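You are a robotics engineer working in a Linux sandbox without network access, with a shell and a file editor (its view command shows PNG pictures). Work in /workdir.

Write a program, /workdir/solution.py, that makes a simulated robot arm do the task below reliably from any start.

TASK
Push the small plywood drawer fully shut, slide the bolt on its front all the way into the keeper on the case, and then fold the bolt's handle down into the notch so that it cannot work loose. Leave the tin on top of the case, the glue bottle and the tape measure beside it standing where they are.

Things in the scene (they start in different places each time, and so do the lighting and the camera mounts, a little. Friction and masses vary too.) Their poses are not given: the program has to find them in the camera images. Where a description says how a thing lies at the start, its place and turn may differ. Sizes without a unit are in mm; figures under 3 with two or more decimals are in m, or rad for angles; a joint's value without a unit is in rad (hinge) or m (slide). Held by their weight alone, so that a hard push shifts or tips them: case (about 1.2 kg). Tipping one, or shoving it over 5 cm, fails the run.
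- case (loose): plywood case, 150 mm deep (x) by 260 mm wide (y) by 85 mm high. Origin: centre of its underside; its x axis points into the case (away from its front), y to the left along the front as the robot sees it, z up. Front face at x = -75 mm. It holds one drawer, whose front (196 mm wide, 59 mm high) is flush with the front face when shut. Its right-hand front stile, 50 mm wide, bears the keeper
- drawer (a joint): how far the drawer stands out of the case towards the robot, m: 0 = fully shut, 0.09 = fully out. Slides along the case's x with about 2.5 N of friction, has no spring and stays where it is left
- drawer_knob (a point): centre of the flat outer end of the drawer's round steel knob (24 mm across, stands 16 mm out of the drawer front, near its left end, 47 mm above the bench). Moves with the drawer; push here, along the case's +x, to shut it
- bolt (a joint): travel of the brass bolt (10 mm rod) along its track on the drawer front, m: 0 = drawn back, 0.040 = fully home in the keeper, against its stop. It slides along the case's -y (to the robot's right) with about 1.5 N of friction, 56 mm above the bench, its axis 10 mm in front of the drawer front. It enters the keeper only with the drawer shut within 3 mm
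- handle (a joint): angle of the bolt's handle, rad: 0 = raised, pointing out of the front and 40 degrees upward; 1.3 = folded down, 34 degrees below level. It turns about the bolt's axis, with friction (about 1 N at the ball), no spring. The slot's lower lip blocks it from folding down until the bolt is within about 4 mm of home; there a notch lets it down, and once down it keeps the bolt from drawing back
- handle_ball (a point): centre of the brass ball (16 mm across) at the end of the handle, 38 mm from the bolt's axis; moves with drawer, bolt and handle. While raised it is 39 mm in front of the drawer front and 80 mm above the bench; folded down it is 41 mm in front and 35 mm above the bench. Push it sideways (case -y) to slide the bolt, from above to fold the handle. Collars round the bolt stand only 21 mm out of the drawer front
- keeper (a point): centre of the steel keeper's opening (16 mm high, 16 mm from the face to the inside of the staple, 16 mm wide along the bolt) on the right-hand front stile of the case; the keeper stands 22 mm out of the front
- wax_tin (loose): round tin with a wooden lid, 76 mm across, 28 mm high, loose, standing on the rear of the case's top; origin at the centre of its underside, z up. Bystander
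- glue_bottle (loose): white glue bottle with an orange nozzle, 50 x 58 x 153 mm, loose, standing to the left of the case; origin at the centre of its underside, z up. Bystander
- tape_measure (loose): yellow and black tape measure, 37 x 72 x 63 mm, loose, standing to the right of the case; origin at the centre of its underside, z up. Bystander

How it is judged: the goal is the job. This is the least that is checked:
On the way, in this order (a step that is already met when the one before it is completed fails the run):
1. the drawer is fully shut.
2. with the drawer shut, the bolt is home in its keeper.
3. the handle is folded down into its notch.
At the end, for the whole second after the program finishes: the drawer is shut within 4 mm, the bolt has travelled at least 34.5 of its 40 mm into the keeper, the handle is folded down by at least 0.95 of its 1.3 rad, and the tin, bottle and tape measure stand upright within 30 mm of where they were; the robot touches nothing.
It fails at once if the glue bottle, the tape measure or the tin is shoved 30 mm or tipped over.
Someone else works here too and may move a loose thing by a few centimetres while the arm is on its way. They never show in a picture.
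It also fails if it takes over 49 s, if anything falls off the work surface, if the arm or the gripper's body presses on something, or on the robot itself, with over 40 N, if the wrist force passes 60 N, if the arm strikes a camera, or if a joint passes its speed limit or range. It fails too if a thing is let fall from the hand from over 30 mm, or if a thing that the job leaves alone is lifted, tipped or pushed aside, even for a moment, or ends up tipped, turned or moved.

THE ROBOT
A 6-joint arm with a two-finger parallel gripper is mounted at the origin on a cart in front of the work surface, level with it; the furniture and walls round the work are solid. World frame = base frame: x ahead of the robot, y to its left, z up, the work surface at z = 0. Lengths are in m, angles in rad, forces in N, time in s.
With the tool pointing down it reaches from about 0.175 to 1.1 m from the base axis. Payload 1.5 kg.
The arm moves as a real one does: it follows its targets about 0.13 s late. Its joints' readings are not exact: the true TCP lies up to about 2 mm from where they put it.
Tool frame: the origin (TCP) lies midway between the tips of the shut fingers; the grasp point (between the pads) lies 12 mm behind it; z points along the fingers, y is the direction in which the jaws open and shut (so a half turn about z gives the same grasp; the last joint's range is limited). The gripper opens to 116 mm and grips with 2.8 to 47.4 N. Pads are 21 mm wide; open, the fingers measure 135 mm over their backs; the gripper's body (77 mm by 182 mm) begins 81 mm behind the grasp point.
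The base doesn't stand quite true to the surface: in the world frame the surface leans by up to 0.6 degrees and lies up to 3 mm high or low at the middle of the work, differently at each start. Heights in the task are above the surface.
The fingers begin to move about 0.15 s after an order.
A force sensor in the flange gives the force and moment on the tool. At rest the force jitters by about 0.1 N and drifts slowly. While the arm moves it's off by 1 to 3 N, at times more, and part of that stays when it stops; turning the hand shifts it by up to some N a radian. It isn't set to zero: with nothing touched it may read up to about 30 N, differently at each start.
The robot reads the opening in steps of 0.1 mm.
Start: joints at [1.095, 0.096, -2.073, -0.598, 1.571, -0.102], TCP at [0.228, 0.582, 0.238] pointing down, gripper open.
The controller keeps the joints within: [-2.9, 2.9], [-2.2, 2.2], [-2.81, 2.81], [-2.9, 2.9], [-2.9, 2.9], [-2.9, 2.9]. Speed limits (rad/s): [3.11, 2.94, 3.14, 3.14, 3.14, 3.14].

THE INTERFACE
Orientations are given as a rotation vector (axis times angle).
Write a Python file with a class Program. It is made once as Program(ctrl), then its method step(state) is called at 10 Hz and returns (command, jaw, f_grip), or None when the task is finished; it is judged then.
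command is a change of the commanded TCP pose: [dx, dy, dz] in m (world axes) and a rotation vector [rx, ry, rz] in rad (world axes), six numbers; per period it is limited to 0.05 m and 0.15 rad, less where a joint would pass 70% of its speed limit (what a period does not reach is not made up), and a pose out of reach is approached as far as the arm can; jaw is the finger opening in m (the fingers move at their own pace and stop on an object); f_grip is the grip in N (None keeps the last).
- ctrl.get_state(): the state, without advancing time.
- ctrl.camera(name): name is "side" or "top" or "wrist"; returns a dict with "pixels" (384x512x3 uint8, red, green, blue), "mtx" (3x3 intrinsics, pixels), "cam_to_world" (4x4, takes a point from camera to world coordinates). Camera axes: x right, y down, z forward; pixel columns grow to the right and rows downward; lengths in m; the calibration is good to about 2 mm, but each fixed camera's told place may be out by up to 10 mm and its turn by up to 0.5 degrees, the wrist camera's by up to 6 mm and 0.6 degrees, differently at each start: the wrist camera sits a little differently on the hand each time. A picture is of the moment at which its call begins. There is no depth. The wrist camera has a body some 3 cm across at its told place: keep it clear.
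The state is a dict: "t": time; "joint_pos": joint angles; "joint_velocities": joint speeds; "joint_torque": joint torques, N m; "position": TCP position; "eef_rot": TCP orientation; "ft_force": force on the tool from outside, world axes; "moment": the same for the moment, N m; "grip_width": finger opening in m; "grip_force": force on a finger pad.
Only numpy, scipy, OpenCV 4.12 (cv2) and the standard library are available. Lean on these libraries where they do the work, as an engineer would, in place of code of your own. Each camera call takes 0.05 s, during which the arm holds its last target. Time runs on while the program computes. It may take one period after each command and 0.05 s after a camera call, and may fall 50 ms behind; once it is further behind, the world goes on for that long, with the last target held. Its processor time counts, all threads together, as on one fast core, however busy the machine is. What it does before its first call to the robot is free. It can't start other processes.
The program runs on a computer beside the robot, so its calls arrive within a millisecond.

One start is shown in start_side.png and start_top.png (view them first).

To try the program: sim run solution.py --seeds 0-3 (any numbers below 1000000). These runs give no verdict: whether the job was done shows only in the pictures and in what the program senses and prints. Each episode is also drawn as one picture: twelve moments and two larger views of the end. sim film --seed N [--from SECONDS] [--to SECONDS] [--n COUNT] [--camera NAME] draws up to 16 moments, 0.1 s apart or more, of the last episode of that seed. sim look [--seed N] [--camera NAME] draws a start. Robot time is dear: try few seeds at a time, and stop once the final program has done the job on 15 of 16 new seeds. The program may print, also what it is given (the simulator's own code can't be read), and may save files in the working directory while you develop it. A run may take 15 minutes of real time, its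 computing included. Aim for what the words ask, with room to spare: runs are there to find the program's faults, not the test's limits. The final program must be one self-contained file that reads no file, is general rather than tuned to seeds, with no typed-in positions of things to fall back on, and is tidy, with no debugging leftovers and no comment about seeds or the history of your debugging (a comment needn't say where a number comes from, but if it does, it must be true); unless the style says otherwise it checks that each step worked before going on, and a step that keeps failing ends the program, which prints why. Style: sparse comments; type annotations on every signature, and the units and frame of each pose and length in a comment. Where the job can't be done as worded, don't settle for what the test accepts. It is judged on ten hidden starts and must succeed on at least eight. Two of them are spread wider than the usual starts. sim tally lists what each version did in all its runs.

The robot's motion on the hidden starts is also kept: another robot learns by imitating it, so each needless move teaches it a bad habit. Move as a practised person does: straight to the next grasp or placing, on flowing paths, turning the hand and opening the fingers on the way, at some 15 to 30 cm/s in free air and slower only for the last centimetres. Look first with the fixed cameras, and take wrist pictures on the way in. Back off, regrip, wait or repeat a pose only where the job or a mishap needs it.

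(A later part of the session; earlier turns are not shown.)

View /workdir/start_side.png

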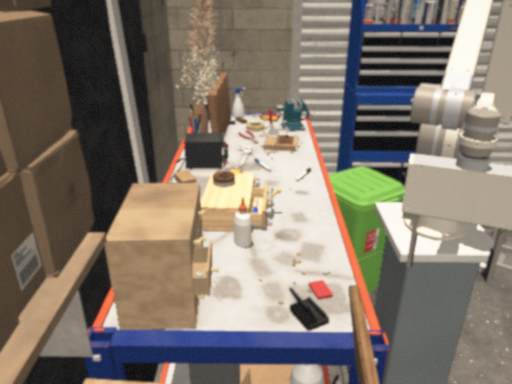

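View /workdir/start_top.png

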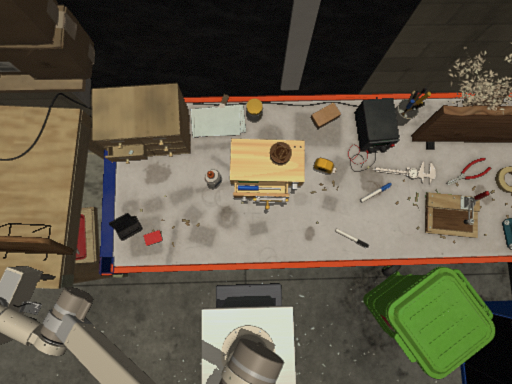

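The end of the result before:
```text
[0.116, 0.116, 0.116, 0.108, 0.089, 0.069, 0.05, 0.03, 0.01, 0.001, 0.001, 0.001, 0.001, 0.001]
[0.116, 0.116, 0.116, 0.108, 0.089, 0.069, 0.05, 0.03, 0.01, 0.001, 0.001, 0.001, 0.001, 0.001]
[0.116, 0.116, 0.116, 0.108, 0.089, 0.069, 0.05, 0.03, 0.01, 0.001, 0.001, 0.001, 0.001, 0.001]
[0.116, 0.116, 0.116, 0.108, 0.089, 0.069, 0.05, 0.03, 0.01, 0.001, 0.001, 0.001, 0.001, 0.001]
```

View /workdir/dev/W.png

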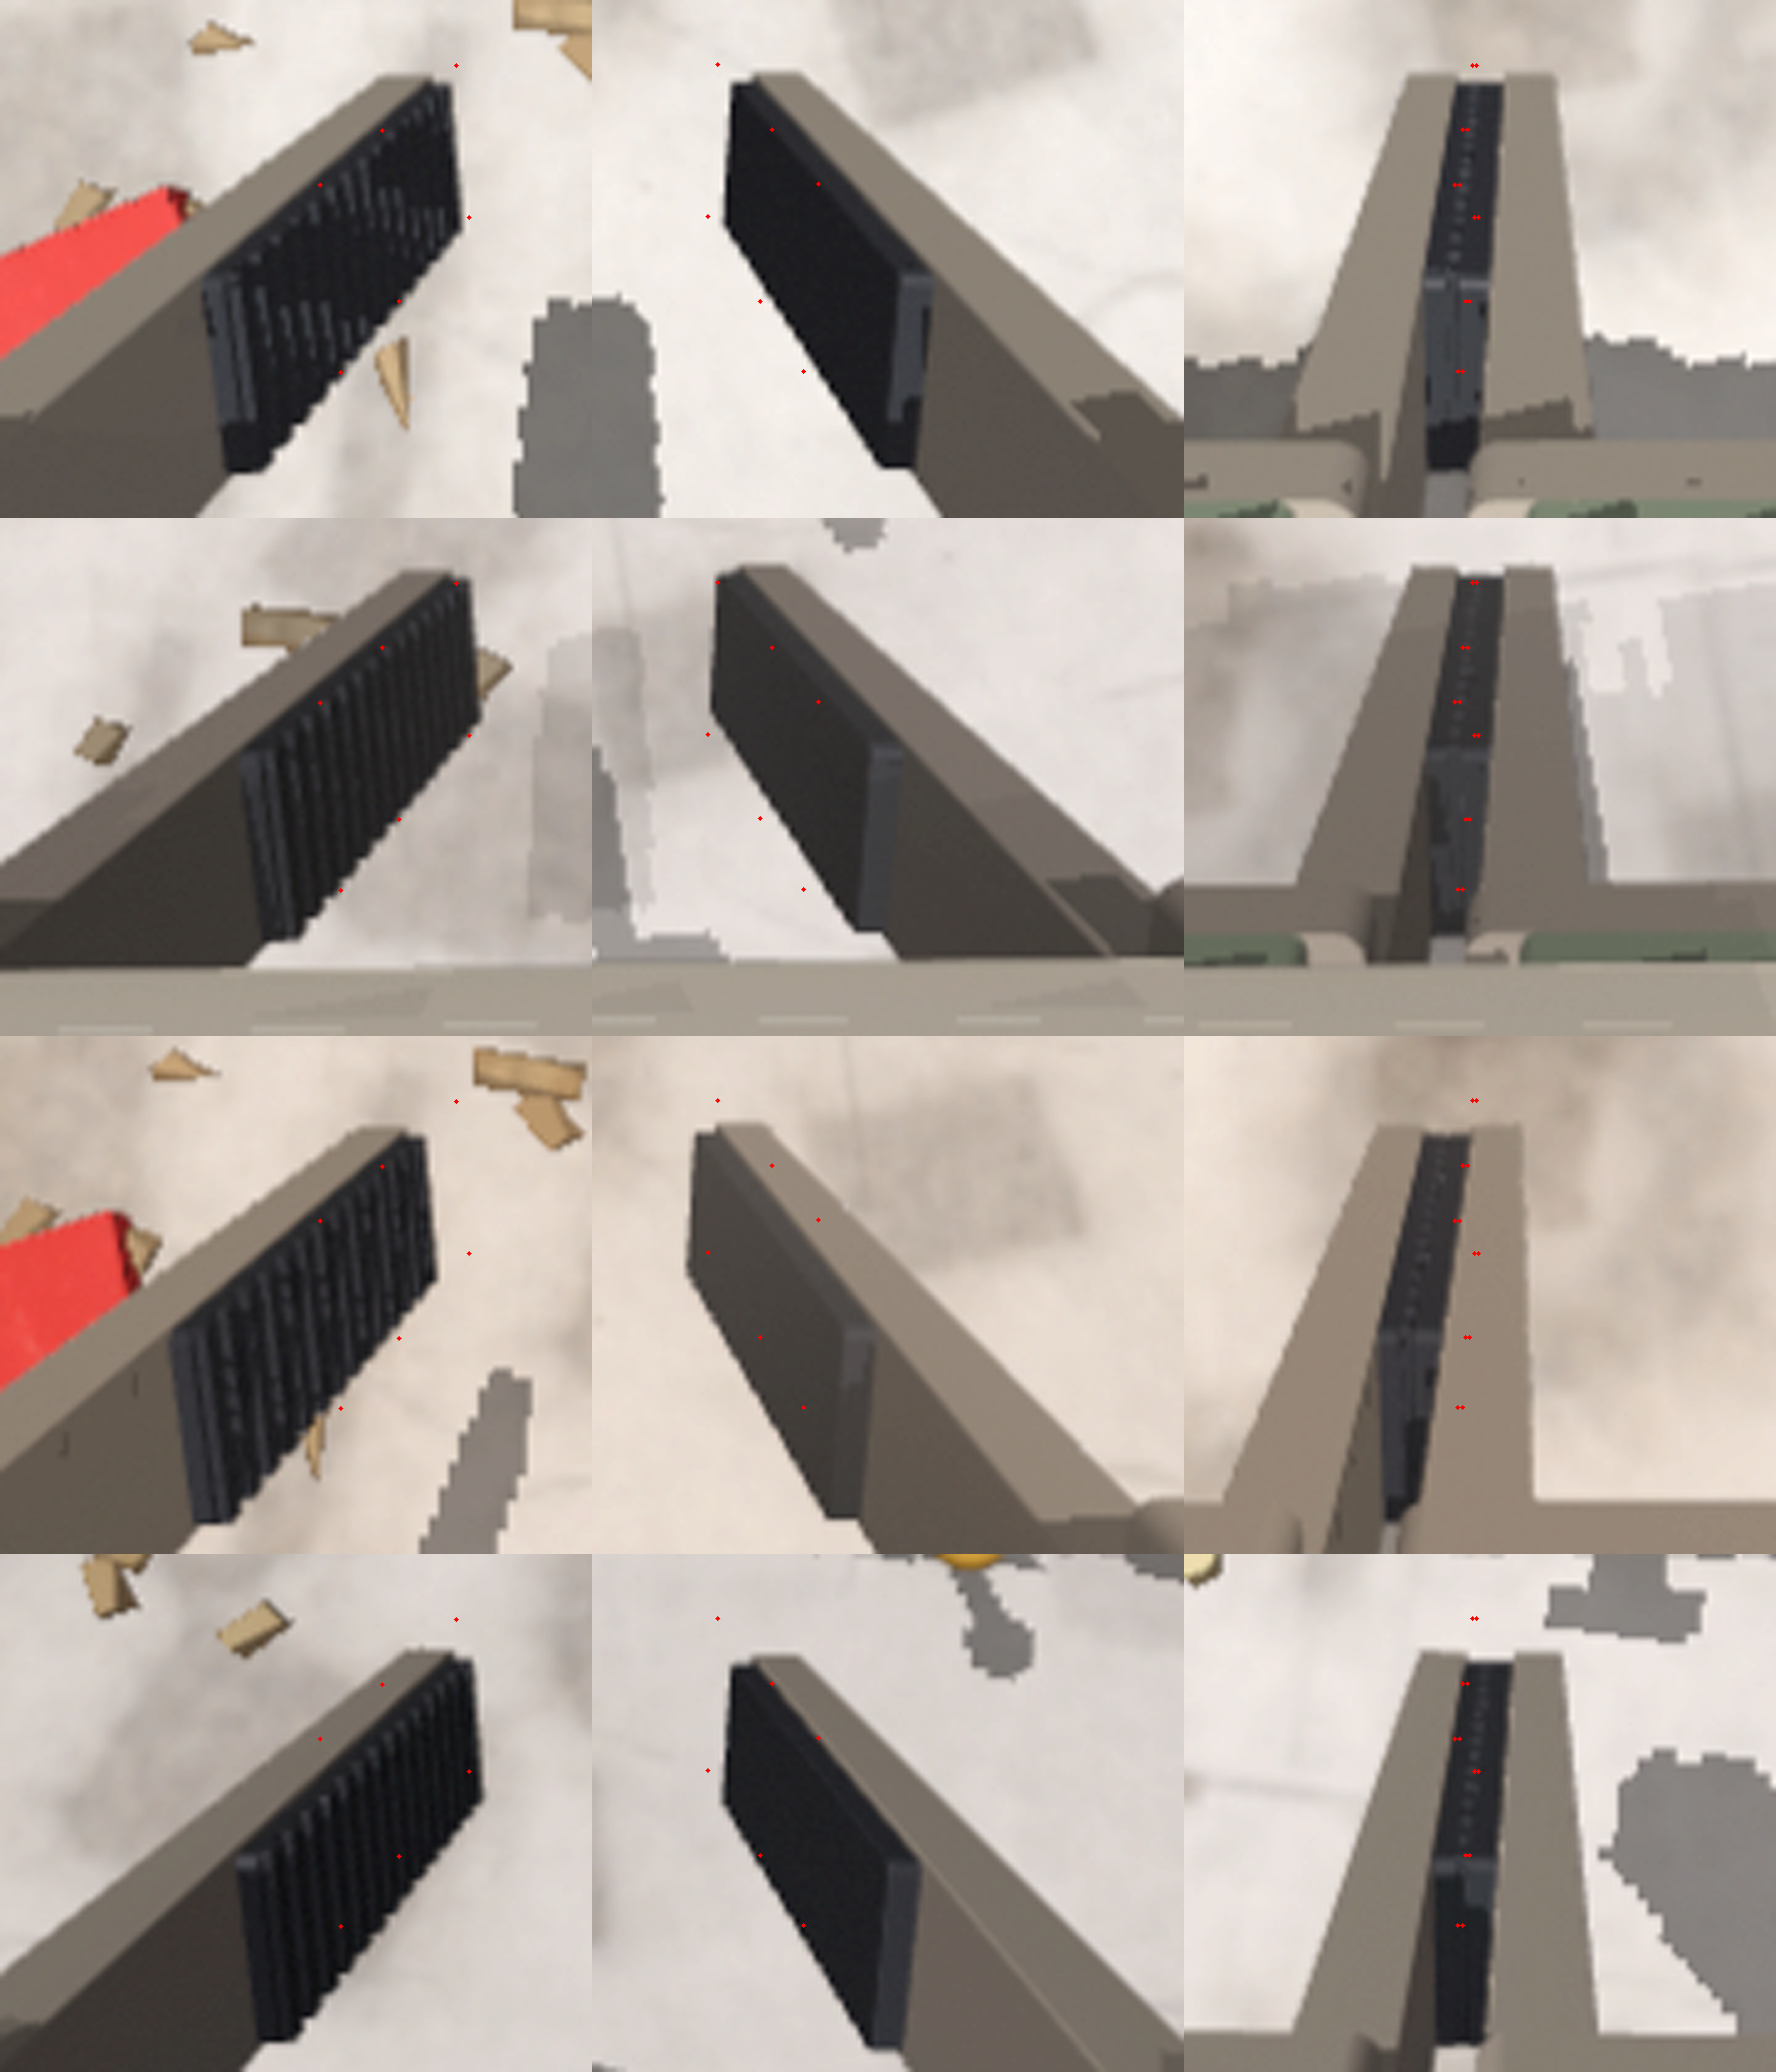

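```bash
cd /workdir; cat > dev/vis.py <<'E'
"""Shut the drawer by its knob, then pinch the bolt's ball, slide it home and fold it down.

Lengths are in m, angles in rad, forces in N. Frames: world (robot base), tool (TCP) and
case (centre of its underside; x into the case, y to the left, z up).
"""
from __future__ import annotations

from dataclasses import dataclass, replace
from typing import Any, Callable, Generator

import cv2
import numpy as np
from scipy.interpolate import BPoly
from scipy.optimize import least_squares
from scipy.spatial.transform import Rotation

cv2.setNumThreads(1)

Array = np.ndarray
Command = tuple[Array, float, float]
Steps = Generator[Command, None, Any]
X, Y, Z = np.eye(3)

# The case and its fittings: m, case frame, with the drawer shut and the bolt drawn back.
HALF_DEPTH, HALF_WIDTH, TOP = 0.075, 0.130, 0.085
KNOB = np.array([-0.091, 0.073, 0.047])
HINGE = np.array([-0.085, -0.005, 0.056])  # where the handle meets the bolt's axis
HANDLE_LENGTH, BALL_RADIUS = 0.038, 0.008
DRAWER_TRAVEL, BOLT_TRAVEL = 0.090, 0.040
RAISED, FOLD = np.radians(40), 1.3  # rad: the raised handle's elevation, and its travel

PAD_HALF_WIDTH = 0.0105  # m, tool x


class Failure(Exception):
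    """A step of the job could not be done."""


@dataclass(frozen=True)
class Case:
    origin: Array  # m, world
    yaw: float  # rad, about world z
    drawer: float = 0.0  # m, out of the case
    bolt: float = 0.0  # m, towards the keeper

    @property
    def turn(self) -> Rotation:
        return Rotation.from_rotvec(self.yaw * Z)

    def to_world(self, points: Array) -> Array:
        """Points in m, case frame, to world."""
        return points @ self.turn.as_matrix().T + self.origin

    def from_world(self, points: Array) -> Array:
        """Points in m, world, to case frame."""
        return (points - self.origin) @ self.turn.as_matrix()

    def ball(self, handle: float = 0.0) -> Array:
        """The ball's centre in m, case frame, with the handle folded by `handle` rad."""
        arm = HANDLE_LENGTH * (np.sin(RAISED - handle) * Z - np.cos(RAISED - handle) * X)
        return HINGE + arm - self.drawer * X - self.bolt * Y


class View:
    """A picture with its camera's pose; `shift` (m, world) corrects the told place."""

    def __init__(self, shot: dict[str, Array], shift: Array | float = 0.0) -> None:
        red, green, blue = cv2.split(cv2.GaussianBlur(shot["pixels"].astype(np.float32), (0, 0), 0.7))
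        self.value = cv2.max(cv2.max(red, green), blue)
        self.yellow = (cv2.min(red, green) - blue) / (self.value + 20)
        self.light = cv2.log(self.value + 20)
        self.mtx = shot["mtx"]
        self.axes = shot["cam_to_world"][:3, :3]
        self.place = shot["cam_to_world"][:3, 3] + shift  # m, world

    def project(self, points: Array) -> Array:
        """Pixels of points given in m, world."""
        rays = (points - self.place) @ self.axes @ self.mtx.T
        return rays[..., :2] / np.maximum(rays[..., 2:], 1e-3)

    def on_level(self, pixel: Array, height: float) -> Array:
        """The point in m, world, that is seen at `pixel` and lies at world z = `height` m."""
        ray = self.axes @ np.linalg.solve(self.mtx, np.append(pixel, 1.0))
        return self.place + ray * (height - self.place[2]) / ray[2]


def sample(image: Array, pixels: Array, outside: float = np.nan) -> Array:
    return cv2.remap(image, pixels.astype(np.float32), None, cv2.INTER_LINEAR, borderValue=outside)


def find_drops(image: Array, pixels: Array, normals: Array, reach: int, least: float) -> tuple[Array, Array]:
    """Where `image` falls most steeply within `reach` pixels along each normal, and whether it does."""
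    steps = np.arange(-reach - 2, reach + 3)
    profile = sample(image, pixels[:, None] + steps[:, None] * normals[:, None])
    fall = np.nan_to_num(profile[:, :-2] - profile[:, 2:])
    best = fall[:, 1:-1].argmax(1) + 1
    before, peak, after = (fall[np.arange(len(best)), best + k] for k in (-1, 0, 1))
    offset = steps[best + 1] + np.clip(0.5 * (after - before) / (2 * peak - before - after + 1e-9), -1, 1)
    return pixels + offset[:, None] * normals, (peak > least) & np.isfinite(profile[:, reach + 2])


def find_edge(view: View, image: Array, points: Array, outward: Array, reach: int,
              least: float) -> tuple[Array, Array, Array]:
    """Pixels, normals and hits of a straight edge expected along `points` (m, world)."""
    pixels = view.project(points)
    along = pixels[-1] - pixels[0]
    normal = np.array([along[1], -along[0]]) / np.linalg.norm(along)
    normal *= np.sign(normal @ (view.project(points + 0.001 * outward) - pixels).mean(0))
    normals = np.tile(normal, (len(points), 1))
    found, hit = find_drops(image, pixels, normals, reach, least)
    return found, normals, hit


def mount_error(shot: dict[str, Array], state: dict[str, Any]) -> Array | None:
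    """The wrist camera's true place less its told one (m, tool frame), from the open pads' outline."""
    view, tool = View(shot), Rotation.from_rotvec(state["eef_rot"])
    dark = -view.light
    edges = []  # ends in m, tool frame, and the direction away from the pad
    for side in (-1, 1):
        y = side * state["grip_width"] / 2
        edges.append(([-0.008, y, 0], [0.008, y, 0], Z))
        edges.append(([-PAD_HALF_WIDTH, y, -0.004], [-PAD_HALF_WIDTH, y, -0.045], -X))
    lines = [state["position"] + tool.apply(np.linspace(a, b, 14)) for a, b, _ in edges]
    points, error = np.vstack(lines), np.zeros(3)
    for reach in (16, 6, 3):
        seen = [find_edge(view, dark, line - tool.apply(error), tool.apply(edge[2]), reach, 0.12)
                for line, edge in zip(lines, edges)]
        found, normals, hit = map(np.concatenate, zip(*seen))

        def misfit(e: Array) -> Array:
            across = ((view.project(points - tool.apply(e)) - found) * normals).sum(1)
            return np.append(across * hit, e / 0.005)

        fit = least_squares(misfit, error, loss="soft_l1", f_scale=0.5, x_scale=0.001, max_nfev=12)
        error = fit.x
    agree = hit & (np.abs(fit.fun[:-3]) < 1.0)
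    return error if agree.reshape(len(edges), -1).mean(1).min() > 0.6 else None


def search_case(view: View) -> Case | None:
    """Match the case's top, a pale wooden rectangle, over the bench in a view from above."""
    cell = 0.005  # m
    wood = np.clip((view.yellow - 0.12) / 0.08, 0, 1) * (view.value > 0.5 * np.percentile(view.value, 90))
    template = np.zeros((39, 61), np.float32)  # rows along case x; bare bench behind and beside it
    template[4:] = -1 / 800
    template[4:35, 4:57] = 1 / (31 * 53)
    grid = np.dstack([*np.mgrid[-70:71, -100:101] * cell, np.zeros((141, 201))])
    middle = view.on_level(view.mtx[:2, 2], TOP)
    best, case = 0.55, None
    for yaw in np.radians(np.arange(-48, 49, 4)):
        points = Case(middle, yaw).to_world(grid)
        score = cv2.filter2D(sample(wood, view.project(points), 0), -1, template)
        _, peak, _, (col, row) = cv2.minMaxLoc(score)
        if peak > best:
            best, case = peak, Case(points[row, col] - TOP * Z, yaw)
    return case


def fit_case(view: View, case: Case, reaches: tuple[int, ...]) -> Case | None:
    """Refine the case's pose on the edges of its top, searching `reaches` pixels in turn."""
    camera = case.from_world(view.place)
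    corner = np.array([HALF_DEPTH - 0.004, HALF_WIDTH - 0.004])
    edges = [([-HALF_DEPTH, -corner[1], TOP], [-HALF_DEPTH, corner[1], TOP], -X, view.light, 0.04),
             ([HALF_DEPTH, -corner[1], TOP], [HALF_DEPTH, corner[1], TOP], X, view.yellow, 0.06)]
    for side in (-1, 1):
        z = TOP if side * camera[1] < HALF_WIDTH else 0.0  # the edge that is seen against the bench
        edges.append(([-corner[0], side * HALF_WIDTH, z], [corner[0], side * HALF_WIDTH, z],
                      side * Y, view.yellow, 0.06))
    lines = [np.linspace(edge[0], edge[1], 30) for edge in edges]
    points = np.vstack(lines)
    pose = prior = np.append(case.origin, case.yaw)
    spread = np.array([0.02, 0.02, 0.001, 0.1])
    for reach in reaches:
        guess = Case(pose[:3], pose[3])
        seen = [find_edge(view, image, guess.to_world(line), guess.turn.apply(outward), reach, least)
                for line, (_, _, outward, image, least) in zip(lines, edges)]
        found, normals, hit = map(np.concatenate, zip(*seen))

        def misfit(p: Array) -> Array:
            across = ((view.project(Case(p[:3], p[3]).to_world(points)) - found) * normals).sum(1)
            return np.append(across * hit, (p - prior) / spread)

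        fit = least_squares(misfit, pose, loss="soft_l1", x_scale=[0.001, 0.001, 0.001, 0.01], max_nfev=8)
        pose = fit.x
    front, back, right, left = (hit & (np.abs(fit.fun[:-4]) < 2.0)).reshape(4, -1).sum(1)
    if max(front, back) < 8 or max(left, right) < 6:
        return None
    return replace(case, origin=pose[:3], yaw=pose[3])


def find_ball(view: View, candidates: Array) -> tuple[Array, float] | None:
    """The ball's pixel and its depth in m, if it is seen near one of `candidates` (m, world)."""
    angles = np.linspace(0, 2 * np.pi, 24, endpoint=False)
    rim = np.column_stack([np.cos(angles), np.sin(angles)])
    centres = view.project(candidates)
    radii = BALL_RADIUS * view.mtx[0, 0] / np.maximum((candidates - view.place) @ view.axes[:, 2], 0.05)
    inner, outer = (sample(view.yellow, centres[:, None] + (k * radii[:, None, None] + pad) * rim, 0)
                    for k, pad in ((0.65, -0.5), (1.3, 1.0)))
    score = inner.mean(1) - outer.mean(1) - 0.5 * inner.std(1)
    best = score.argmax()
    if score[best] < 0.12:
        return None
    circle = np.append(centres[best], radii[best])
    if radii[best] > 5:
        for reach in (5, 2):
            found, hit = find_drops(view.yellow, circle[:2] + circle[2] * rim, rim, reach, 0.08)
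            if hit.sum() < 10:
                return None
            circle = least_squares(lambda c: np.linalg.norm(found[hit] - c[:2], axis=1) - c[2], circle,
                                   loss="cauchy", f_scale=0.5, max_nfev=8).x
    return circle[:2], BALL_RADIUS * view.mtx[0, 0] / circle[2]


def locate_ball(view: View, case: Case, span: tuple[float, float]) -> Array | None:
    """The raised ball's centre (m, world) within `span` m, along case x and y, of where it should be."""
    offsets = np.mgrid[-span[0]:span[0]:0.0025, -span[1]:span[1]:0.0025, 0:1].reshape(3, -1).T
    candidates = case.to_world(case.ball() + offsets)
    seen = find_ball(view, candidates)
    return None if seen is None else view.on_level(seen[0], candidates[0, 2])


def with_ball_at(case: Case, ball: Array) -> Case:
    """The case with drawer and bolt set so that the raised ball is at `ball` (m, world)."""
    offset = case.ball() - case.from_world(ball)
    return replace(case, drawer=case.drawer + offset[0], bolt=case.bolt + offset[1])


def survey(view: View) -> Case | None:
    """Find the case and its drawer's opening in the top view."""
    case = search_case(view)
    case = case and fit_case(view, case, (3, 2))
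    if case is None:
        return None
    case = replace(case, origin=case.origin * (X + Y), drawer=DRAWER_TRAVEL / 2)
    ball = locate_ball(view, case, (DRAWER_TRAVEL / 2 + 0.01, 0.02))
    return None if ball is None else with_ball_at(case, ball)


def track(view: View, case: Case) -> Case | None:
    """Update the case from a wrist view; the ball shows how far it may have been carried."""
    ball = locate_ball(view, case, (0.06, 0.06))
    if ball is None:
        return None
    carried = ball - case.to_world(case.ball())
    reaches = (24, 10, 4) if np.linalg.norm(carried) > 0.006 else (6, 3)
    fitted = fit_case(view, replace(case, origin=case.origin + carried), reaches)
    return fitted and with_ball_at(fitted, ball)
E
cat > dev/t1.py <<'E'
import pickle,glob,time,numpy as np
from vis import *
np.set_printoptions(precision=1,suppress=True,linewidth=200)
def sh(c): return None if c is None else (c.origin*1e3,round(float(np.degrees(c.yaw)),2),round(float(c.drawer*1e3),1),round(float(c.bolt*1e3),1))
for f in sorted(glob.glob('dev/start*')):
    d=pickle.load(open(f,'rb'));t=time.time();c=survey(View(d['top']));t1=time.time();e=mount_error(d['wrist'],d['st']);print(sh(c),e if e is None else e*1e3,t1-t,time.time()-t1)
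for f in sorted(glob.glob('dev/app_*')):
    d=pickle.load(open(f,'rb'));L=d['log'];c=survey(View(d['top']));print(f,sh(c))
    E=[mount_error(l[1],l[0]) for l in L[:26:2]];print([None if e is None else e*1e3 for e in E])
    e=np.median([e for e in E if e is not None],0)
    for i in range(14,54,2):
        s,p=L[i][:2];t=time.time();n=track(View(p,Rotation.from_rotvec(s['eef_rot']).apply(e)),c);c=n or c
        print(i,sh(n),round(time.time()-t,3))
E
python3 dev/t1.py
```

```text
(array([601.4, -35.9,  -0. ]), -10.87, 42.5, 0.0) [-1.  -0.9  4.9] 0.06806421279907227 0.007348775863647461
(array([595.9, -59.8,   0. ]), -19.93, 60.0, -2.5) [ 2.6 -2.5  4.1] 0.06356024742126465 0.009476184844970703
(array([636.8, -19.7,  -0. ]), -5.03, 35.0, -2.5) [1.8 3.3 3.1] 0.06358909606933594 0.0073206424713134766
(array([ 685.8, -103.1,    0. ]), 4.71, 62.5, -0.0) [ 3.5 -1.8  1.1] 0.06250143051147461 0.008257865905761719
(array([651.5, -37.9,  -0. ]), 6.36, 45.0, -0.0) [-5.3 -2.3 -0. ] 0.06238889694213867 0.007437467575073242
(array([ 632.4, -101.8,   -0. ]), -9.82, 62.5, 2.5) [-1.9 -1.  -2.3] 0.06436395645141602 0.00810694694519043
dev/app_6025.pkl (array([601.4, -35.9,  -0. ]), -10.87, 42.5, 0.0)
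[array([-1. , -0.9,  4.9]), array([-1.1, -0.9,  4.9]), array([-1.1, -0.9,  4.9]), array([-1.1, -0.9,  4.9]), array([-1.1, -0.9,  4.9]), array([-1.1, -0.9,  4.9]), array([-1.1, -0.9,  4.8]), array([-1.1, -0.8,  5.1]), array([-1.1, -0.8,  5.1]), array([-1.1, -0.8,  5. ]), array([-1. , -0.8,  5. ]), array([-1.1, -0.8,  5.1]), array([-1.1, -0.8,  5.1])]
14 (array([591.8, -27.5,  -0. ]), -11.62, 30.5, -18.0) 0.014
16 (array([592.7, -27.9,   0. ]), -11.79, 40.4, -3.7) 0.015
18 (array([593.7, -28.2,   0. ]), -11.86, 40.2, -2.3) 0.012
20 (array([599.9, -29.7,  -7.9]), -11.84, 46.0, -1.9) 0.011
22 (array([600. , -29.5,  -7.6]), -11.77, 42.9, 1.3) 0.012
24 (array([600. , -29.4,  -7.5]), -11.78, 42.9, 1.3) 0.01
26 (array([600. , -29.4,  -7.5]), -11.79, 43.0, 1.3) 0.01
28 (array([599.9, -29.6,  -7.4]), -11.83, 43.0, 1.4) 0.01
30 (array([599.7, -29.9,  -7. ]), -11.91, 42.9, 1.7) 0.01
32 (array([600. , -30.1,  -7. ]), -11.97, 43.3, 2.0) 0.011
34 (array([600. , -30.2,  -7. ]), -12.01, 43.4, 2.3) 0.011
36 (array([600. , -30.1,  -7. ]), -12.01, 43.3, 2.3) 0.01
38 (array([600.1, -30. ,  -7. ]), -11.97, 43.4, 2.2) 0.01
40 (array([599.8, -29.9,  -6.5]), -11.98, 43.0, 1.9) 0.01
42 (array([599.8, -29.7,  -6.4]), -11.92, 43.0, 1.6) 0.009
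44 (array([599.9, -29.7,  -6.4]), -11.92, 43.2, 1.6) 0.009
46 (array([599.9, -29.8,  -6.4]), -11.96, 43.2, 1.6) 0.009
48 (array([599.9, -29.4,  -6.2]), -11.85, 43.1, 1.4) 0.01
50 None 0.005
52 (array([600. , -28.5,  -5.2]), -11.69, 43.5, 1.0) 0.01
dev/app_6295.pkl (array([ 632.4, -101.8,   -0. ]), -9.82, 62.5, 2.5)
[array([-1.9, -1. , -2.3]), array([-1.9, -1. , -2.4]), array([-1.9, -1. , -2.3]), array([-1.9, -1. , -2.4]), array([-1.9, -1. , -2.4]), array([-1.9, -1. , -2.4]), array([-1.9, -1. , -2.4]), array([-1.9, -0.9, -2.1]), array([-2. , -0.9, -2.3]), array([-2. , -0.9, -2.2]), array([-2. , -0.9, -2.3]), array([-2. , -0.9, -2.2]), array([-2. , -0.9, -2.2])]
14 None 0.003
16 (array([ 639.5, -106.9,   -0. ]), -9.59, 60.7, 2.2) 0.012
18 (array([ 639.8, -106.4,   -0. ]), -9.64, 62.1, 2.6) 0.01
20 (array([ 640.8, -105.6,   -0.7]), -9.62, 63.0, 3.2) 0.01
22 (array([ 640.9, -105.6,   -0.7]), -9.62, 63.0, 3.2) 0.009
24 (array([ 641. , -105.6,   -0.7]), -9.61, 63.0, 3.2) 0.008
26 (array([ 641. , -105.6,   -0.7]), -9.62, 63.1, 3.2) 0.012
28 (array([ 640.9, -105.6,   -0.6]), -9.63, 63.0, 3.4) 0.012
30 (array([ 640.7, -105.7,   -0.2]), -9.62, 63.0, 3.4) 0.009
32 (array([ 640.9, -105.7,   -0.2]), -9.61, 63.2, 3.5) 0.01
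34 (array([ 641. , -105.7,   -0.2]), -9.61, 63.4, 3.6) 0.01
36 (array([ 641. , -105.7,   -0.2]), -9.61, 63.4, 3.6) 0.01
38 (array([ 641. , -105.6,   -0.2]), -9.59, 63.4, 3.6) 0.01
40 (array([ 640.7, -105.7,    0.1]), -9.6, 63.1, 3.1) 0.01
42 (array([ 640.8, -105.6,   -0. ]), -9.59, 63.2, 2.8) 0.01
44 (array([ 640.9, -105.7,   -0. ]), -9.59, 63.2, 2.8) 0.008
46 (array([ 640.8, -105.7,   -0. ]), -9.58, 63.2, 2.8) 0.008
48 (array([ 641. , -105.6,   -0.2]), -9.59, 63.4, 2.5) 0.009
50 None 0.013
52 (array([ 641.3, -105.2,   -0.9]), -9.59, 65.0, 1.4) 0.01
dev/app_6382.pkl (array([636.8, -19.7,  -0. ]), -5.03, 35.0, -2.5)
[array([1.8, 3.3, 3.1]), array([1.8, 3.3, 3. ]), array([1.9, 3.3, 3. ]), array([1.7, 3.3, 3.1]), array([1.7, 3.3, 3.1]), array([1.7, 3.3, 3. ]), array([1.7, 3.2, 3. ]), array([1.8, 3.3, 3.1]), array([1.7, 3.3, 3.1]), array([1.7, 3.3, 3.2]), array([1.7, 3.3, 3.1]), array([1.7, 3.3, 3.2]), array([1.7, 3.3, 3.3])]
14 None 0.005
16 (array([639.9, -33.6,   0. ]), -5.36, 36.4, -4.5) 0.014
18 (array([640.5, -33.6,   0. ]), -5.43, 36.9, -3.8) 0.01
20 (array([644.1, -33.8,  -4.2]), -5.44, 40.2, -3.2) 0.011
22 (array([644.3, -33.8,  -4.2]), -5.46, 38.4, -1.5) 0.011
24 (array([644.3, -33.9,  -4.2]), -5.48, 38.4, -1.4) 0.01
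26 (array([644.3, -33.8,  -4.2]), -5.48, 38.4, -1.5) 0.009
28 (array([644.2, -33.9,  -4. ]), -5.47, 38.3, -1.4) 0.009
30 (array([644.1, -34.2,  -3.7]), -5.5, 38.3, -1.5) 0.01
32 (array([644.2, -34.2,  -3.7]), -5.52, 38.5, -1.3) 0.011
34 None 0.01
36 None 0.01
38 (array([644.3, -34.2,  -3.7]), -5.51, 38.6, -1.2) 0.01
40 (array([644.2, -34.2,  -3.5]), -5.5, 38.3, -1.5) 0.01
42 (array([644.2, -34.1,  -3.4]), -5.48, 38.3, -1.9) 0.01
44 (array([644.2, -34.1,  -3.4]), -5.47, 38.3, -2.0) 0.009
46 (array([644.2, -34.2,  -3.4]), -5.49, 38.3, -2.0) 0.009
48 (array([644.3, -34. ,  -3.5]), -5.46, 38.6, -2.2) 0.01
50 (array([644.5, -33.6,  -3.8]), -5.4, 38.9, -2.5) 0.011
52 (array([644.5, -33.4,  -4.1]), -5.34, 38.9, -2.9) 0.011
dev/app_6860.pkl (array([ 685.8, -103.1,    0. ]), 4.71, 62.5, -0.0)
[array([ 3.5, -1.8,  1.2]), array([ 3.5, -1.8,  1.2]), array([ 3.5, -1.8,  1.2]), array([ 3.4, -1.8,  1.2]), array([ 3.5, -1.7,  1.2]), array([ 3.5, -1.7,  1.2]), array([ 3.5, -1.7,  1.2]), array([ 3.5, -1.7,  1.4]), array([ 3.3, -1.7,  1.4]), array([ 3.4, -1.7,  1.2]), array([ 3.4, -1.7,  1.3]), array([ 3.4, -1.7,  1.2]), array([ 3.3, -1.7,  1.2])]
14 None 0.003
16 (array([ 671.8, -111.4,    0.4]), 3.75, 61.0, -2.6) 0.012
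18 (array([ 672.8, -110.4,   -0.6]), 3.63, 62.1, -1.6) 0.009
20 (array([ 675.7, -109.5,   -3.9]), 3.71, 64.3, -0.4) 0.01
22 (array([ 676.2, -108.7,   -4. ]), 3.77, 63.5, 0.9) 0.009
24 (array([ 676.2, -108.4,   -4.1]), 3.77, 63.5, 0.9) 0.009
26 (array([ 676.2, -108.4,   -4.1]), 3.77, 63.5, 1.0) 0.008
28 (array([ 676.2, -108.4,   -4.3]), 3.76, 63.6, 0.9) 0.009
30 (array([ 676.2, -108.1,   -4.4]), 3.73, 63.7, 1.1) 0.009
32 (array([ 676.3, -107.9,   -4.4]), 3.69, 63.7, 1.4) 0.009
34 (array([ 676.5, -107.6,   -4.4]), 3.67, 64.2, 1.9) 0.009
36 (array([ 676.5, -107.5,   -4.4]), 3.67, 64.4, 2.0) 0.009
38 (array([ 676.5, -107.5,   -4.4]), 3.68, 64.2, 1.9) 0.009
40 (array([ 676.2, -108.1,   -3.6]), 3.7, 63.6, 1.4) 0.009
42 (array([ 676.4, -108.1,   -3.7]), 3.71, 63.6, 1.0) 0.009
44 (array([ 676.6, -108.1,   -3.9]), 3.71, 63.6, 0.9) 0.008
46 (array([ 676.5, -108.1,   -4.1]), 3.7, 63.6, 1.0) 0.008
48 (array([ 677. , -108.1,   -3.8]), 3.74, 63.4, 0.9) 0.008
50 (array([ 677.3, -107.3,   -4. ]), 3.84, 64.5, -0.4) 0.01
52 (array([ 677.3, -106.9,   -4. ]), 3.83, 64.3, 0.5) 0.009
```

```bash
cd /workdir; cat > dev/t2.py <<'E'
import pickle,glob,time,numpy as np
from vis import *
np.set_printoptions(precision=1,suppress=True,linewidth=200)
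ims=[]
for f in sorted(glob.glob('dev/app_*')):
    d=pickle.load(open(f,'rb'));L=d['log'];c=survey(View(d['top']))
    e=mount_error(L[0][1],L[0][0]);obs=[];zz=[];row=[]
    for i in range(17,54):
        s,p=L[i][:2];v=View(p,Rotation.from_rotvec(s['eef_rot']).apply(e));n=track(v,c);c=n or c
        if n:
            b=find_ball(v,c.to_world(c.ball())[None])
            if b:
                obs.append((v,b));zz.append((v.place+v.axes@np.linalg.solve(v.mtx,np.append(b[0],1))*b[1])[2])
        if i in(25,35,53):
            im=cv2.resize(p['pixels'][:280,100:460,::-1],None,fx=2,fy=2,interpolation=cv2.INTER_CUBIC)
            for P in [[x,y,TOP] for x in np.linspace(-.075,.075,6) for y in(-.13,.13)]+[[x,y,TOP] for y in np.linspace(-.13,.13,9) for x in(-.075,.075)]+[c.ball(),KNOB-c.drawer*X,HINGE-c.drawer*X-c.bolt*Y]:
                u=(v.project(c.to_world(np.array(P)))-[100,0]+.5)*2-.5;cv2.circle(im,tuple(np.round(u).astype(int)),1,(0,0,255),-1)
            row.append(im)
    ims.append(np.hstack(row))
    r=least_squares(lambda P:np.concatenate([v.project(P)-b[0] for v,b in obs]),c.to_world(c.ball()),loss='soft_l1')
    print(r.x*1e3,'case z',c.origin[2]*1e3,'rms',r.fun.std(),'z by radius',np.array(zz[::4])*1e3)
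cv2.imwrite('dev/W.png',np.vstack(ims[:3]))
E
python3 dev/t2.py
```

View /workdir/dev/W.png

```text
[443.9  -2.6  76.5] case z -5.16401072160758 rms 0.3830767544652326 z by radius [94.4 76.2 76.4 78.8 82.5 81.7 75.9 75.1 70.1]
[463.8 -82.4  84. ] case z -0.8646004152348153 rms 0.16280686166138977 z by radius [104.3  82.5  79.4  83.1  90.6  89.9  82.2  80.7  75.8]
[490.9 -21.6  79.7] case z -4.075554826491676 rms 0.25783910027122653 z by radius [104.3  82.3  82.8  84.3  85.8  80.   81.1  74.6]
[ 498.5 -124.9   79.2] case z -3.9604068096666754 rms 0.5724698916063746 z by radius [103.9  84.3  80.5  81.6  82.8  83.1  78.8  77.7  54.7]
```

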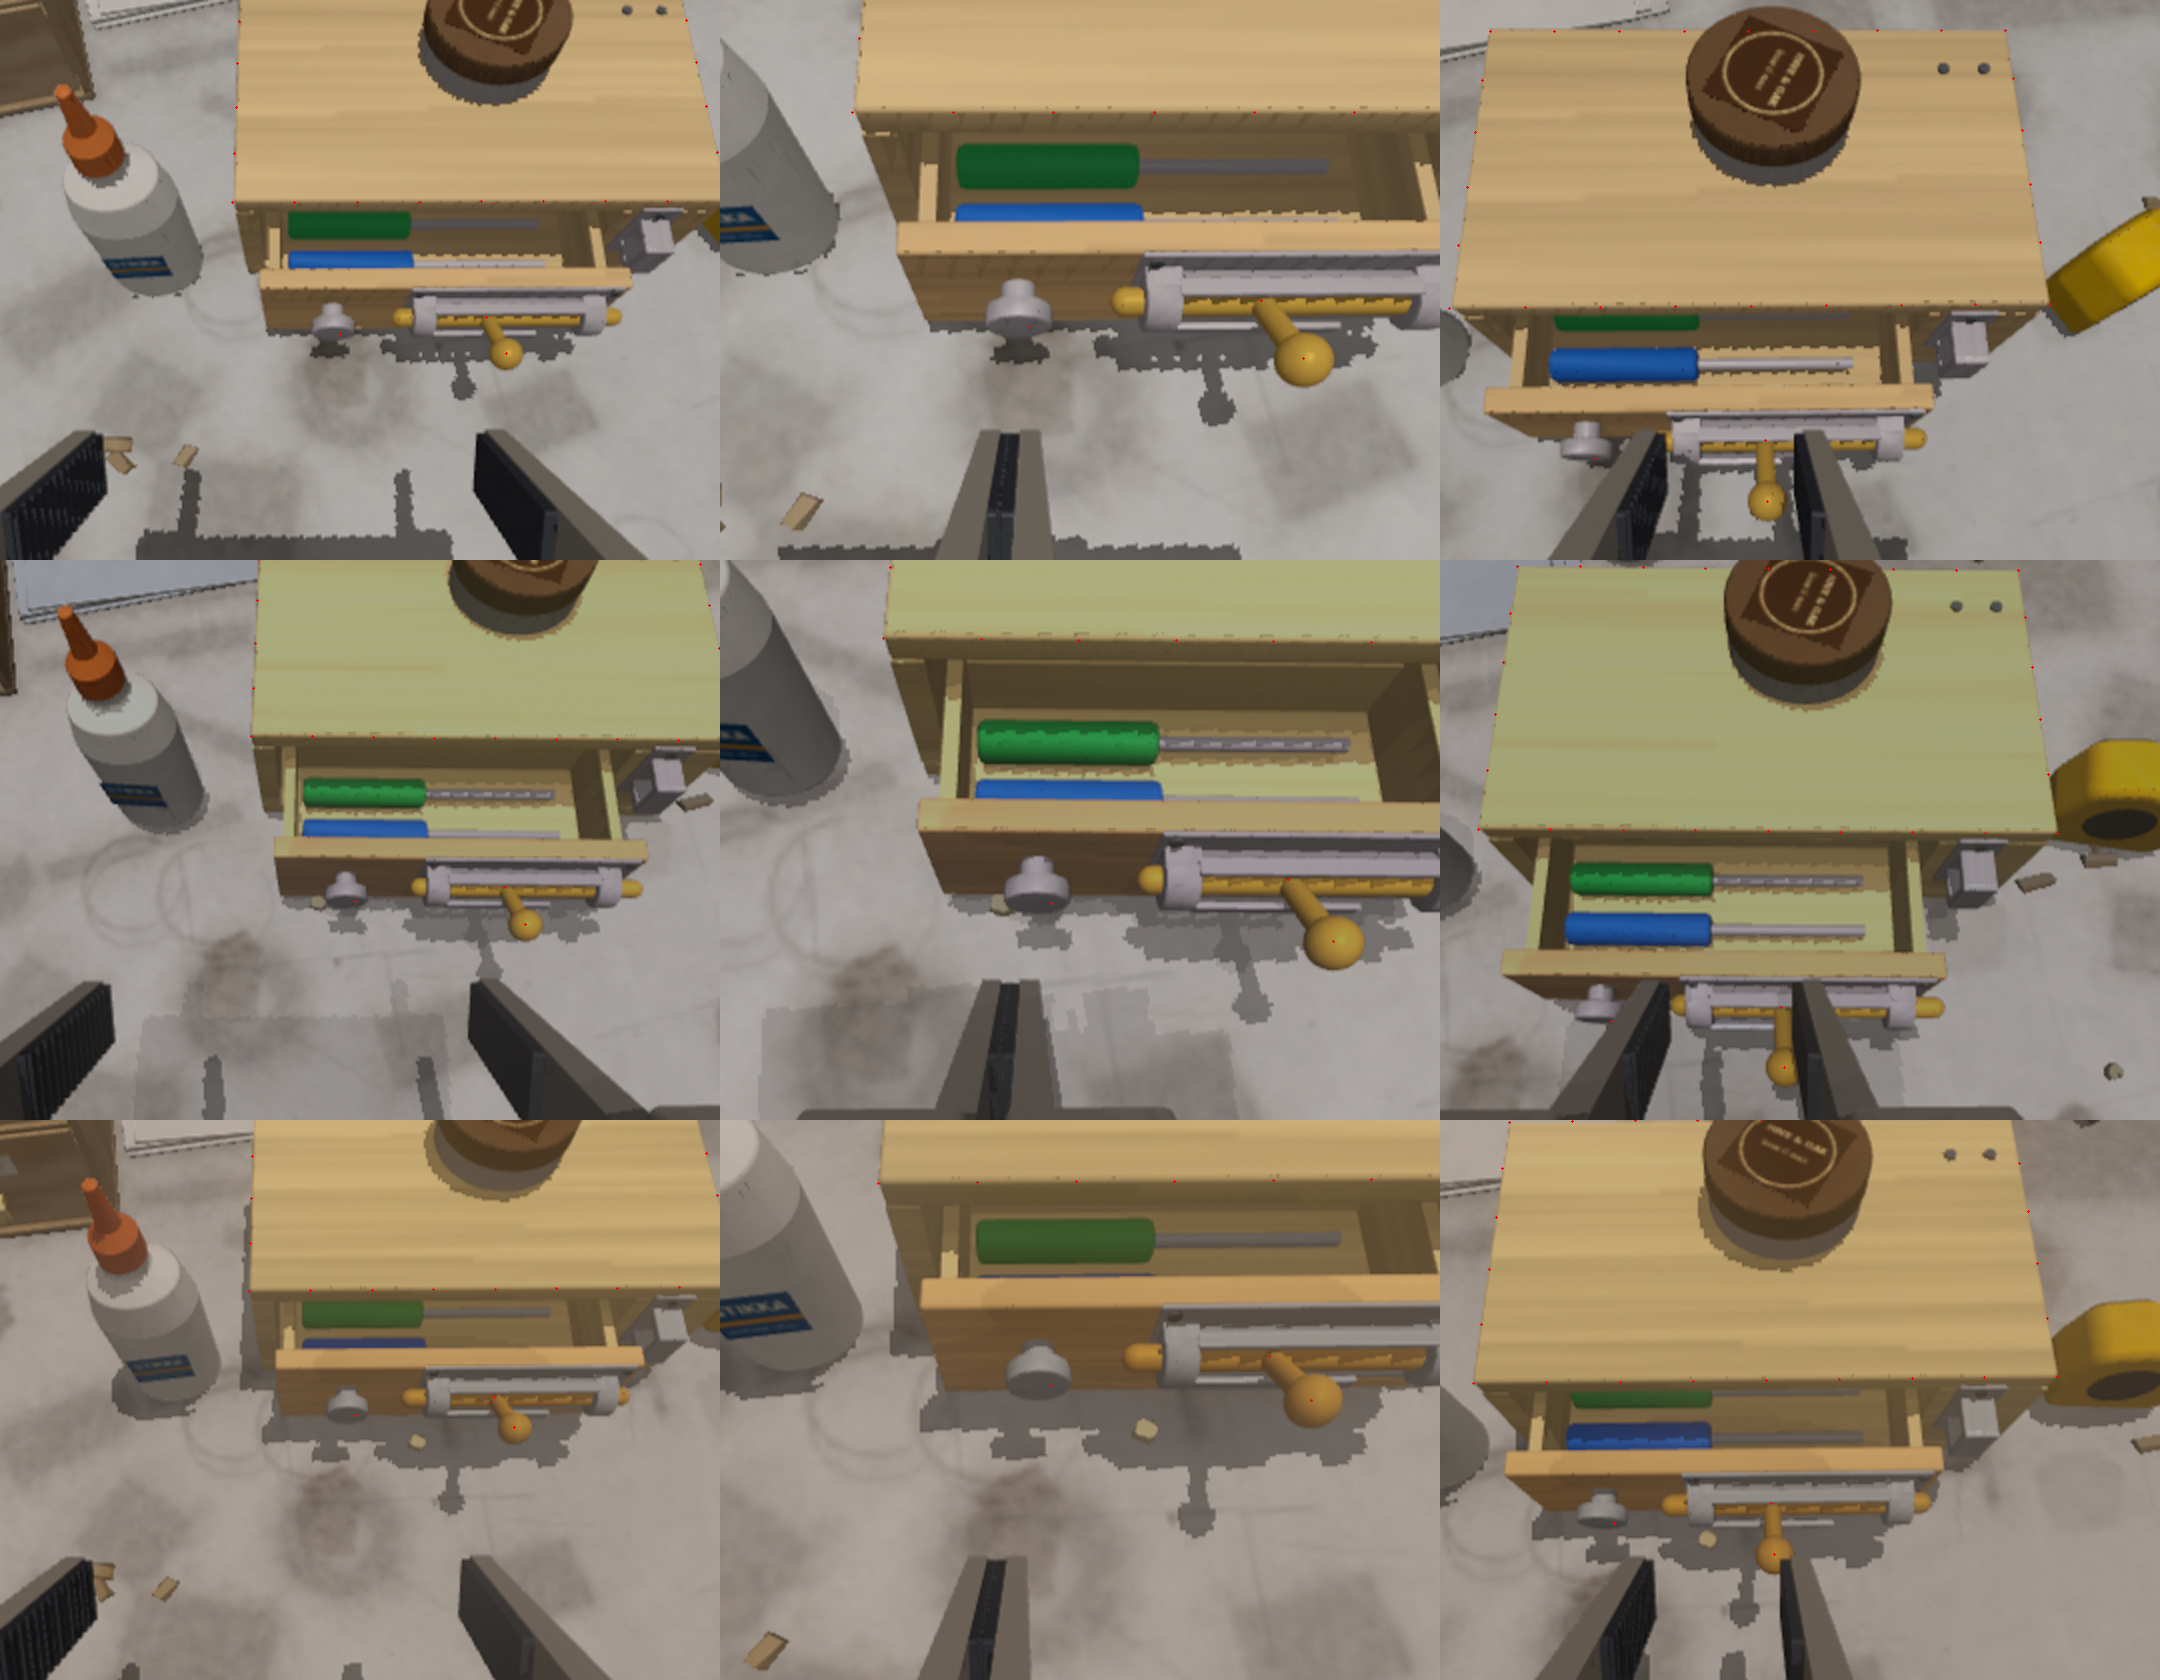

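```bash
cd /workdir; sed -i 's/^HALF_DEPTH, HALF_WIDTH, TOP = .*/HALF_DEPTH, HALF_WIDTH, TOP = 0.0745, 0.129, 0.085  # outline of the top as it shows in pictures/; s/^KNOB = .*/KNOB = np.array([-0.091, 0.077, 0.047])/' dev/vis.py; python3 dev/t2.py
cat > dev/mot.py <<'E'


def bezier(*points: Array) -> Callable[[Array], Array]:
    """The curve over 0..1 with these control points (m, any one frame)."""
    return BPoly(np.array(points)[:, None], [0, 1])


def hand_turn(case: Case, pitch: float, roll: float = 0.0) -> Rotation:
    """Tool to world: jaws along the bolt, the hand leaning `pitch` rad back and `roll` rad to the right."""
    return case.turn * Rotation.from_euler("XYX", [roll, -pitch, np.pi])


def blend(start: Rotation, end: Rotation, share: float) -> Rotation:
    share = np.clip(share, 0, 1)
    return Rotation.from_rotvec(share ** 2 * (3 - 2 * share) * (end * start.inv()).as_rotvec()) * start


PERIOD = 0.1
PITCH, ROLL = np.radians(20), np.radians(15)
GRIP = 4.0
OPEN = 0.040
ACCEL = 0.6


class Program:
    def __init__(self, ctrl: Any) -> None:
        self.ctrl = ctrl
        self.state = ctrl.get_state()
        self.position = self.state["position"].copy()  # commanded TCP: m, world
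        self.turn = Rotation.from_rotvec(self.state["eef_rot"])  # commanded, tool to world
        self.speed = 0.0  # m/s along the present path
        self.jaw = self.state["grip_width"]
        self.mount = np.zeros(3)  # m, tool frame
        self.steps = self.job()

    def step(self, state: dict[str, Any]) -> Command | None:
        self.state = state
        try:
            return next(self.steps, None)
        except Failure as failure:
            print(f"Stopped: {failure}")
            return None

    def command(self, position: Array, turn: Rotation) -> Command:
        change = np.append(position - self.position, (turn * self.turn.inv()).as_rotvec())
        self.position, self.turn = position, turn
        return change, self.jaw, GRIP

    def wrist_view(self) -> View:
        return View(self.ctrl.camera("wrist"), Rotation.from_rotvec(self.state["eef_rot"]).apply(self.mount))

    def tip(self) -> Array:
        return self.state["position"] + Rotation.from_rotvec(self.state["eef_rot"]).apply(PAD_HALF_WIDTH * X)

    def look(self) -> bool:
        case = track(self.wrist_view(), self.case)
        self.case = case or self.case
        return case is not None

    def glide(self, path, turn, top, end, watch=None) -> Steps:
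        shares = np.linspace(0, 1, 60)
        share, count = 0.0, 0
        aim = self.case
        while share < 1:
            if watch: watch(count, share)
            count += 1
            gap = self.case.origin - aim.origin
            k = min(1, 0.008 / (np.linalg.norm(gap) + 1e-9))
            aim = Case(aim.origin + k * gap, aim.yaw + k * (self.case.yaw - aim.yaw), self.case.drawer, self.case.bolt)
            curve = path(aim)
            lengths = np.append(0, np.linalg.norm(np.diff(curve(shares), axis=0), axis=1).cumsum())
            done = np.interp(share, shares, lengths)
            left = lengths[-1] - done
            brake = np.sqrt(end ** 2 + (0.5*ACCEL*PERIOD)**2 + ACCEL * left) - 0.5*ACCEL*PERIOD
            self.speed = min(top, self.speed + ACCEL * PERIOD, max(brake, 0.02))
            done += self.speed * PERIOD
            share = np.interp(done, lengths, shares) if done < lengths[-1] - 0.001 else 1.0
            yield self.command(curve(share), turn(aim, done / lengths[-1]))

    def job(self) -> Steps:
        self.phase = 'approach'
        self.case = survey(View(self.ctrl.camera("top")))
        self.mount = mount_error(self.ctrl.camera("wrist"), self.state)
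        p0, r0 = self.position, self.turn
        behind = self.case.to_world(KNOB - (self.case.drawer + 0.05) * X)
        pitch = np.interp(np.hypot(*behind[:2]), [0.33, 0.41], [0, PITCH])
        lead = lambda c: hand_turn(c, pitch, ROLL).apply(PAD_HALF_WIDTH * X)

        def path(c):
            k = KNOB - c.drawer * X
            return bezier(p0, *(c.to_world(k + np.array([[-0.05, 0.02, 0.16], [-0.05, 0, 0.005], [-0.012, 0, 0]])) - lead(c)))

        def watch(n, share):
            if share > 0.1: self.jaw = 0.0
            if share > 0.3 and n % 2 == 0: self.look()
        yield from self.glide(path, lambda c, s: blend(r0, hand_turn(c, pitch, ROLL), s / 0.85), 0.32, 0.06, watch)
        self.phase = 'push'
        x = self.case.from_world(self.position + lead(self.case))[0]
        n = 0
        forces = []
        while x < KNOB[0] + 0.003:
            n += 1
            self.case = replace(self.case, drawer=np.clip(KNOB[0] - self.case.from_world(self.tip())[0], 0, self.case.drawer))
            if n % 2 == 0: self.look()
            x += PERIOD * np.interp(KNOB[0] - x, [0.003, 0.02], [0.012, 0.07])
            yield self.command(self.case.to_world(np.array([x, KNOB[1], KNOB[2]])) - lead(self.case), self.turn)
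        for _ in range(3):
            self.look()
            yield self.command(self.position, self.turn)
        self.phase = 'transfer'
        self.speed = 0
        p0, r0 = self.position, self.turn
        depth = lambda c: hand_turn(c, PITCH).apply(0.010 * Z)

        def path(c):
            b = c.ball()
            return bezier(p0, p0 + c.turn.apply([-0.04, 0, 0.03]), c.to_world(b + [-0.04, 0.02, 0.05]), c.to_world(b + [-0.025, -0.005, 0.04]), c.to_world(b) + depth(c))

        def watch(n, share):
            if share > 0.15: self.jaw = OPEN
            if share > 0.4 and n % 2 == 0: self.look()
        yield from self.glide(path, lambda c, s: blend(r0, hand_turn(c, PITCH), s / 0.8), 0.18, 0.0, watch)
        self.phase = 'grip'
        self.jaw = 0.0
        for _ in range(5):
            yield self.command(self.position, self.turn)
        self.look()
        self.phase = 'slide'
        c = self.case
        b = c.bolt
        p0 = self.position
        while b < 0.040:
            b += PERIOD * np.interp(0.04 - b, [0.006, 0.02], [0.012, 0.05])
            yield self.command(p0 - c.turn.apply(Y) * (b - c.bolt), self.turn)
        for _ in range(2):
            self.look()
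            yield self.command(self.position, self.turn)
        self.phase = 'fold'
        p0 = self.position
        for a in np.linspace(0, 1, 13)[1:]:
            yield self.command(p0 + c.turn.apply(c.ball(FOLD * a * a * (3 - 2 * a)) - c.ball()), self.turn)
        self.phase = 'release'
        self.jaw = OPEN
        for _ in range(3):
            self.wrist_view()
            yield self.command(self.position, self.turn)
        self.phase = 'leave'
        p0 = self.position
        self.speed = 0
        yield from self.glide(lambda c: bezier(p0, p0 + c.turn.apply([-0.05, 0, 0.07])), lambda c, s: self.turn, 0.2, 0.0, lambda n, s: n % 2 or self.wrist_view())
        self.wrist_view()
E
cat > dev/logger.py <<'E'

import pickle
_P = Program
class _C:
    def __init__(s,c,log): s.c=c;s.log=log
    def get_state(s): return s.c.get_state()
    def camera(s,n):
        st=s.c.get_state();p=s.c.camera(n);s.log.append((n,st,p));return p
class Program(_P):
    def __init__(s,ctrl):
        s._pics=[];s._rows=[];super().__init__(_C(ctrl,s._pics))
    def step(s,st):
        p=s.position.copy()
        try: r=super().step(st)
        except Exception:
            import traceback;print(traceback.format_exc());r=None
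        c=getattr(s,'case',None)
        g=s.steps;names=[]
        while g is not None and getattr(g,'gi_code',None): names.append(g.gi_code.co_name);g=g.gi_yieldfrom
        s._rows.append(dict(st=st,cmd=p,ph=getattr(s,'phase','/'.join(names[1:])),case=None if c is None else (c.origin,c.yaw,c.drawer,c.bolt),npic=len(s._pics),r=r))
        if r is None:
            f=s._pics[0][2]['cam_to_world'][:3,3];name='%04d%04d'%(f[0]*1e4,abs(f[1])*1e4)
            pickle.dump(dict(rows=s._rows,pics=s._pics,mount=s.mount),open(f'/workdir/dev/log_{name}.pkl','wb'));print('log',name)
        return r
E
cat > dev/show.py <<'E'
import pickle,sys,numpy as np
from scipy.spatial.transform import Rotation as Rot
np.set_printoptions(precision=1,suppress=True,linewidth=220,floatmode='fixed',sign=' ')
d=pickle.load(open(f'dev/log_{sys.argv[1]}.pkl','rb'));t0=float(sys.argv[2]) if len(sys.argv)>2 else 0
print('mount',d['mount']*1e3);last=0;f0=None
for r in d['rows']:
    s=r['st'];o,yaw,dr,b=r['case'];C=Rot.from_euler('z',-yaw)
    if s['t']>=t0:
        if f0 is None:f0=s['ft_force']
        print('%5.2f %-22s'%(s['t'],r['ph'][:22]),'p',C.apply(s['position']-o)*1e3,'e',C.apply(r['cmd']-s['position'])*1e3,'F',C.apply(s['ft_force']-f0),'w%.1f'%(s['grip_width']*1e3),'q3 %.2f'%s['joint_pos'][2],*(('|',o*1e3,'%.1f d%.1f b%.1f'%(np.degrees(yaw),dr*1e3,b*1e3)) if r['npic']>last else ()))
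    last=r['npic']
E
cat dev/vis.py dev/mot.py dev/logger.py > dev/try.py; sim run dev/try.py --seeds 1
```

```text
[443.9  -2.6  76.4] case z -3.3662165105669577 rms 0.39269448199289586 z by radius [94.5 78.6 76.  78.  83.  82.4 77.3 75.  70.5]
[463.7 -82.3  84.2] case z 0.9651580611377466 rms 0.17638880937312668 z by radius [104.4  82.6  79.4  83.2  90.9  89.9  82.3  80.6  75.9]
[490.9 -21.6  79.6] case z -2.1685072037218864 rms 0.23998381168298955 z by radius [104.5  82.3  83.   84.2  85.9  79.9  81.1  74.6]
[ 498.5 -124.9   79.4] case z -2.1437437437538365 rms 0.5711732851516089 z by radius [104.1  84.4  80.4  81.4  82.7  82.7  78.8  77.8  42.5]
seed 1: ran (13.45 s)
  peaks (forces smoothed over 0.04 s; joint_speed as a share of its limit): {'wrist_N': 4.7, 'joint_speed': 0.3}
  printed:
    log 36770232
seed 1 drawn, picture: /workdir/pics/film_11_1.png
1 run
```

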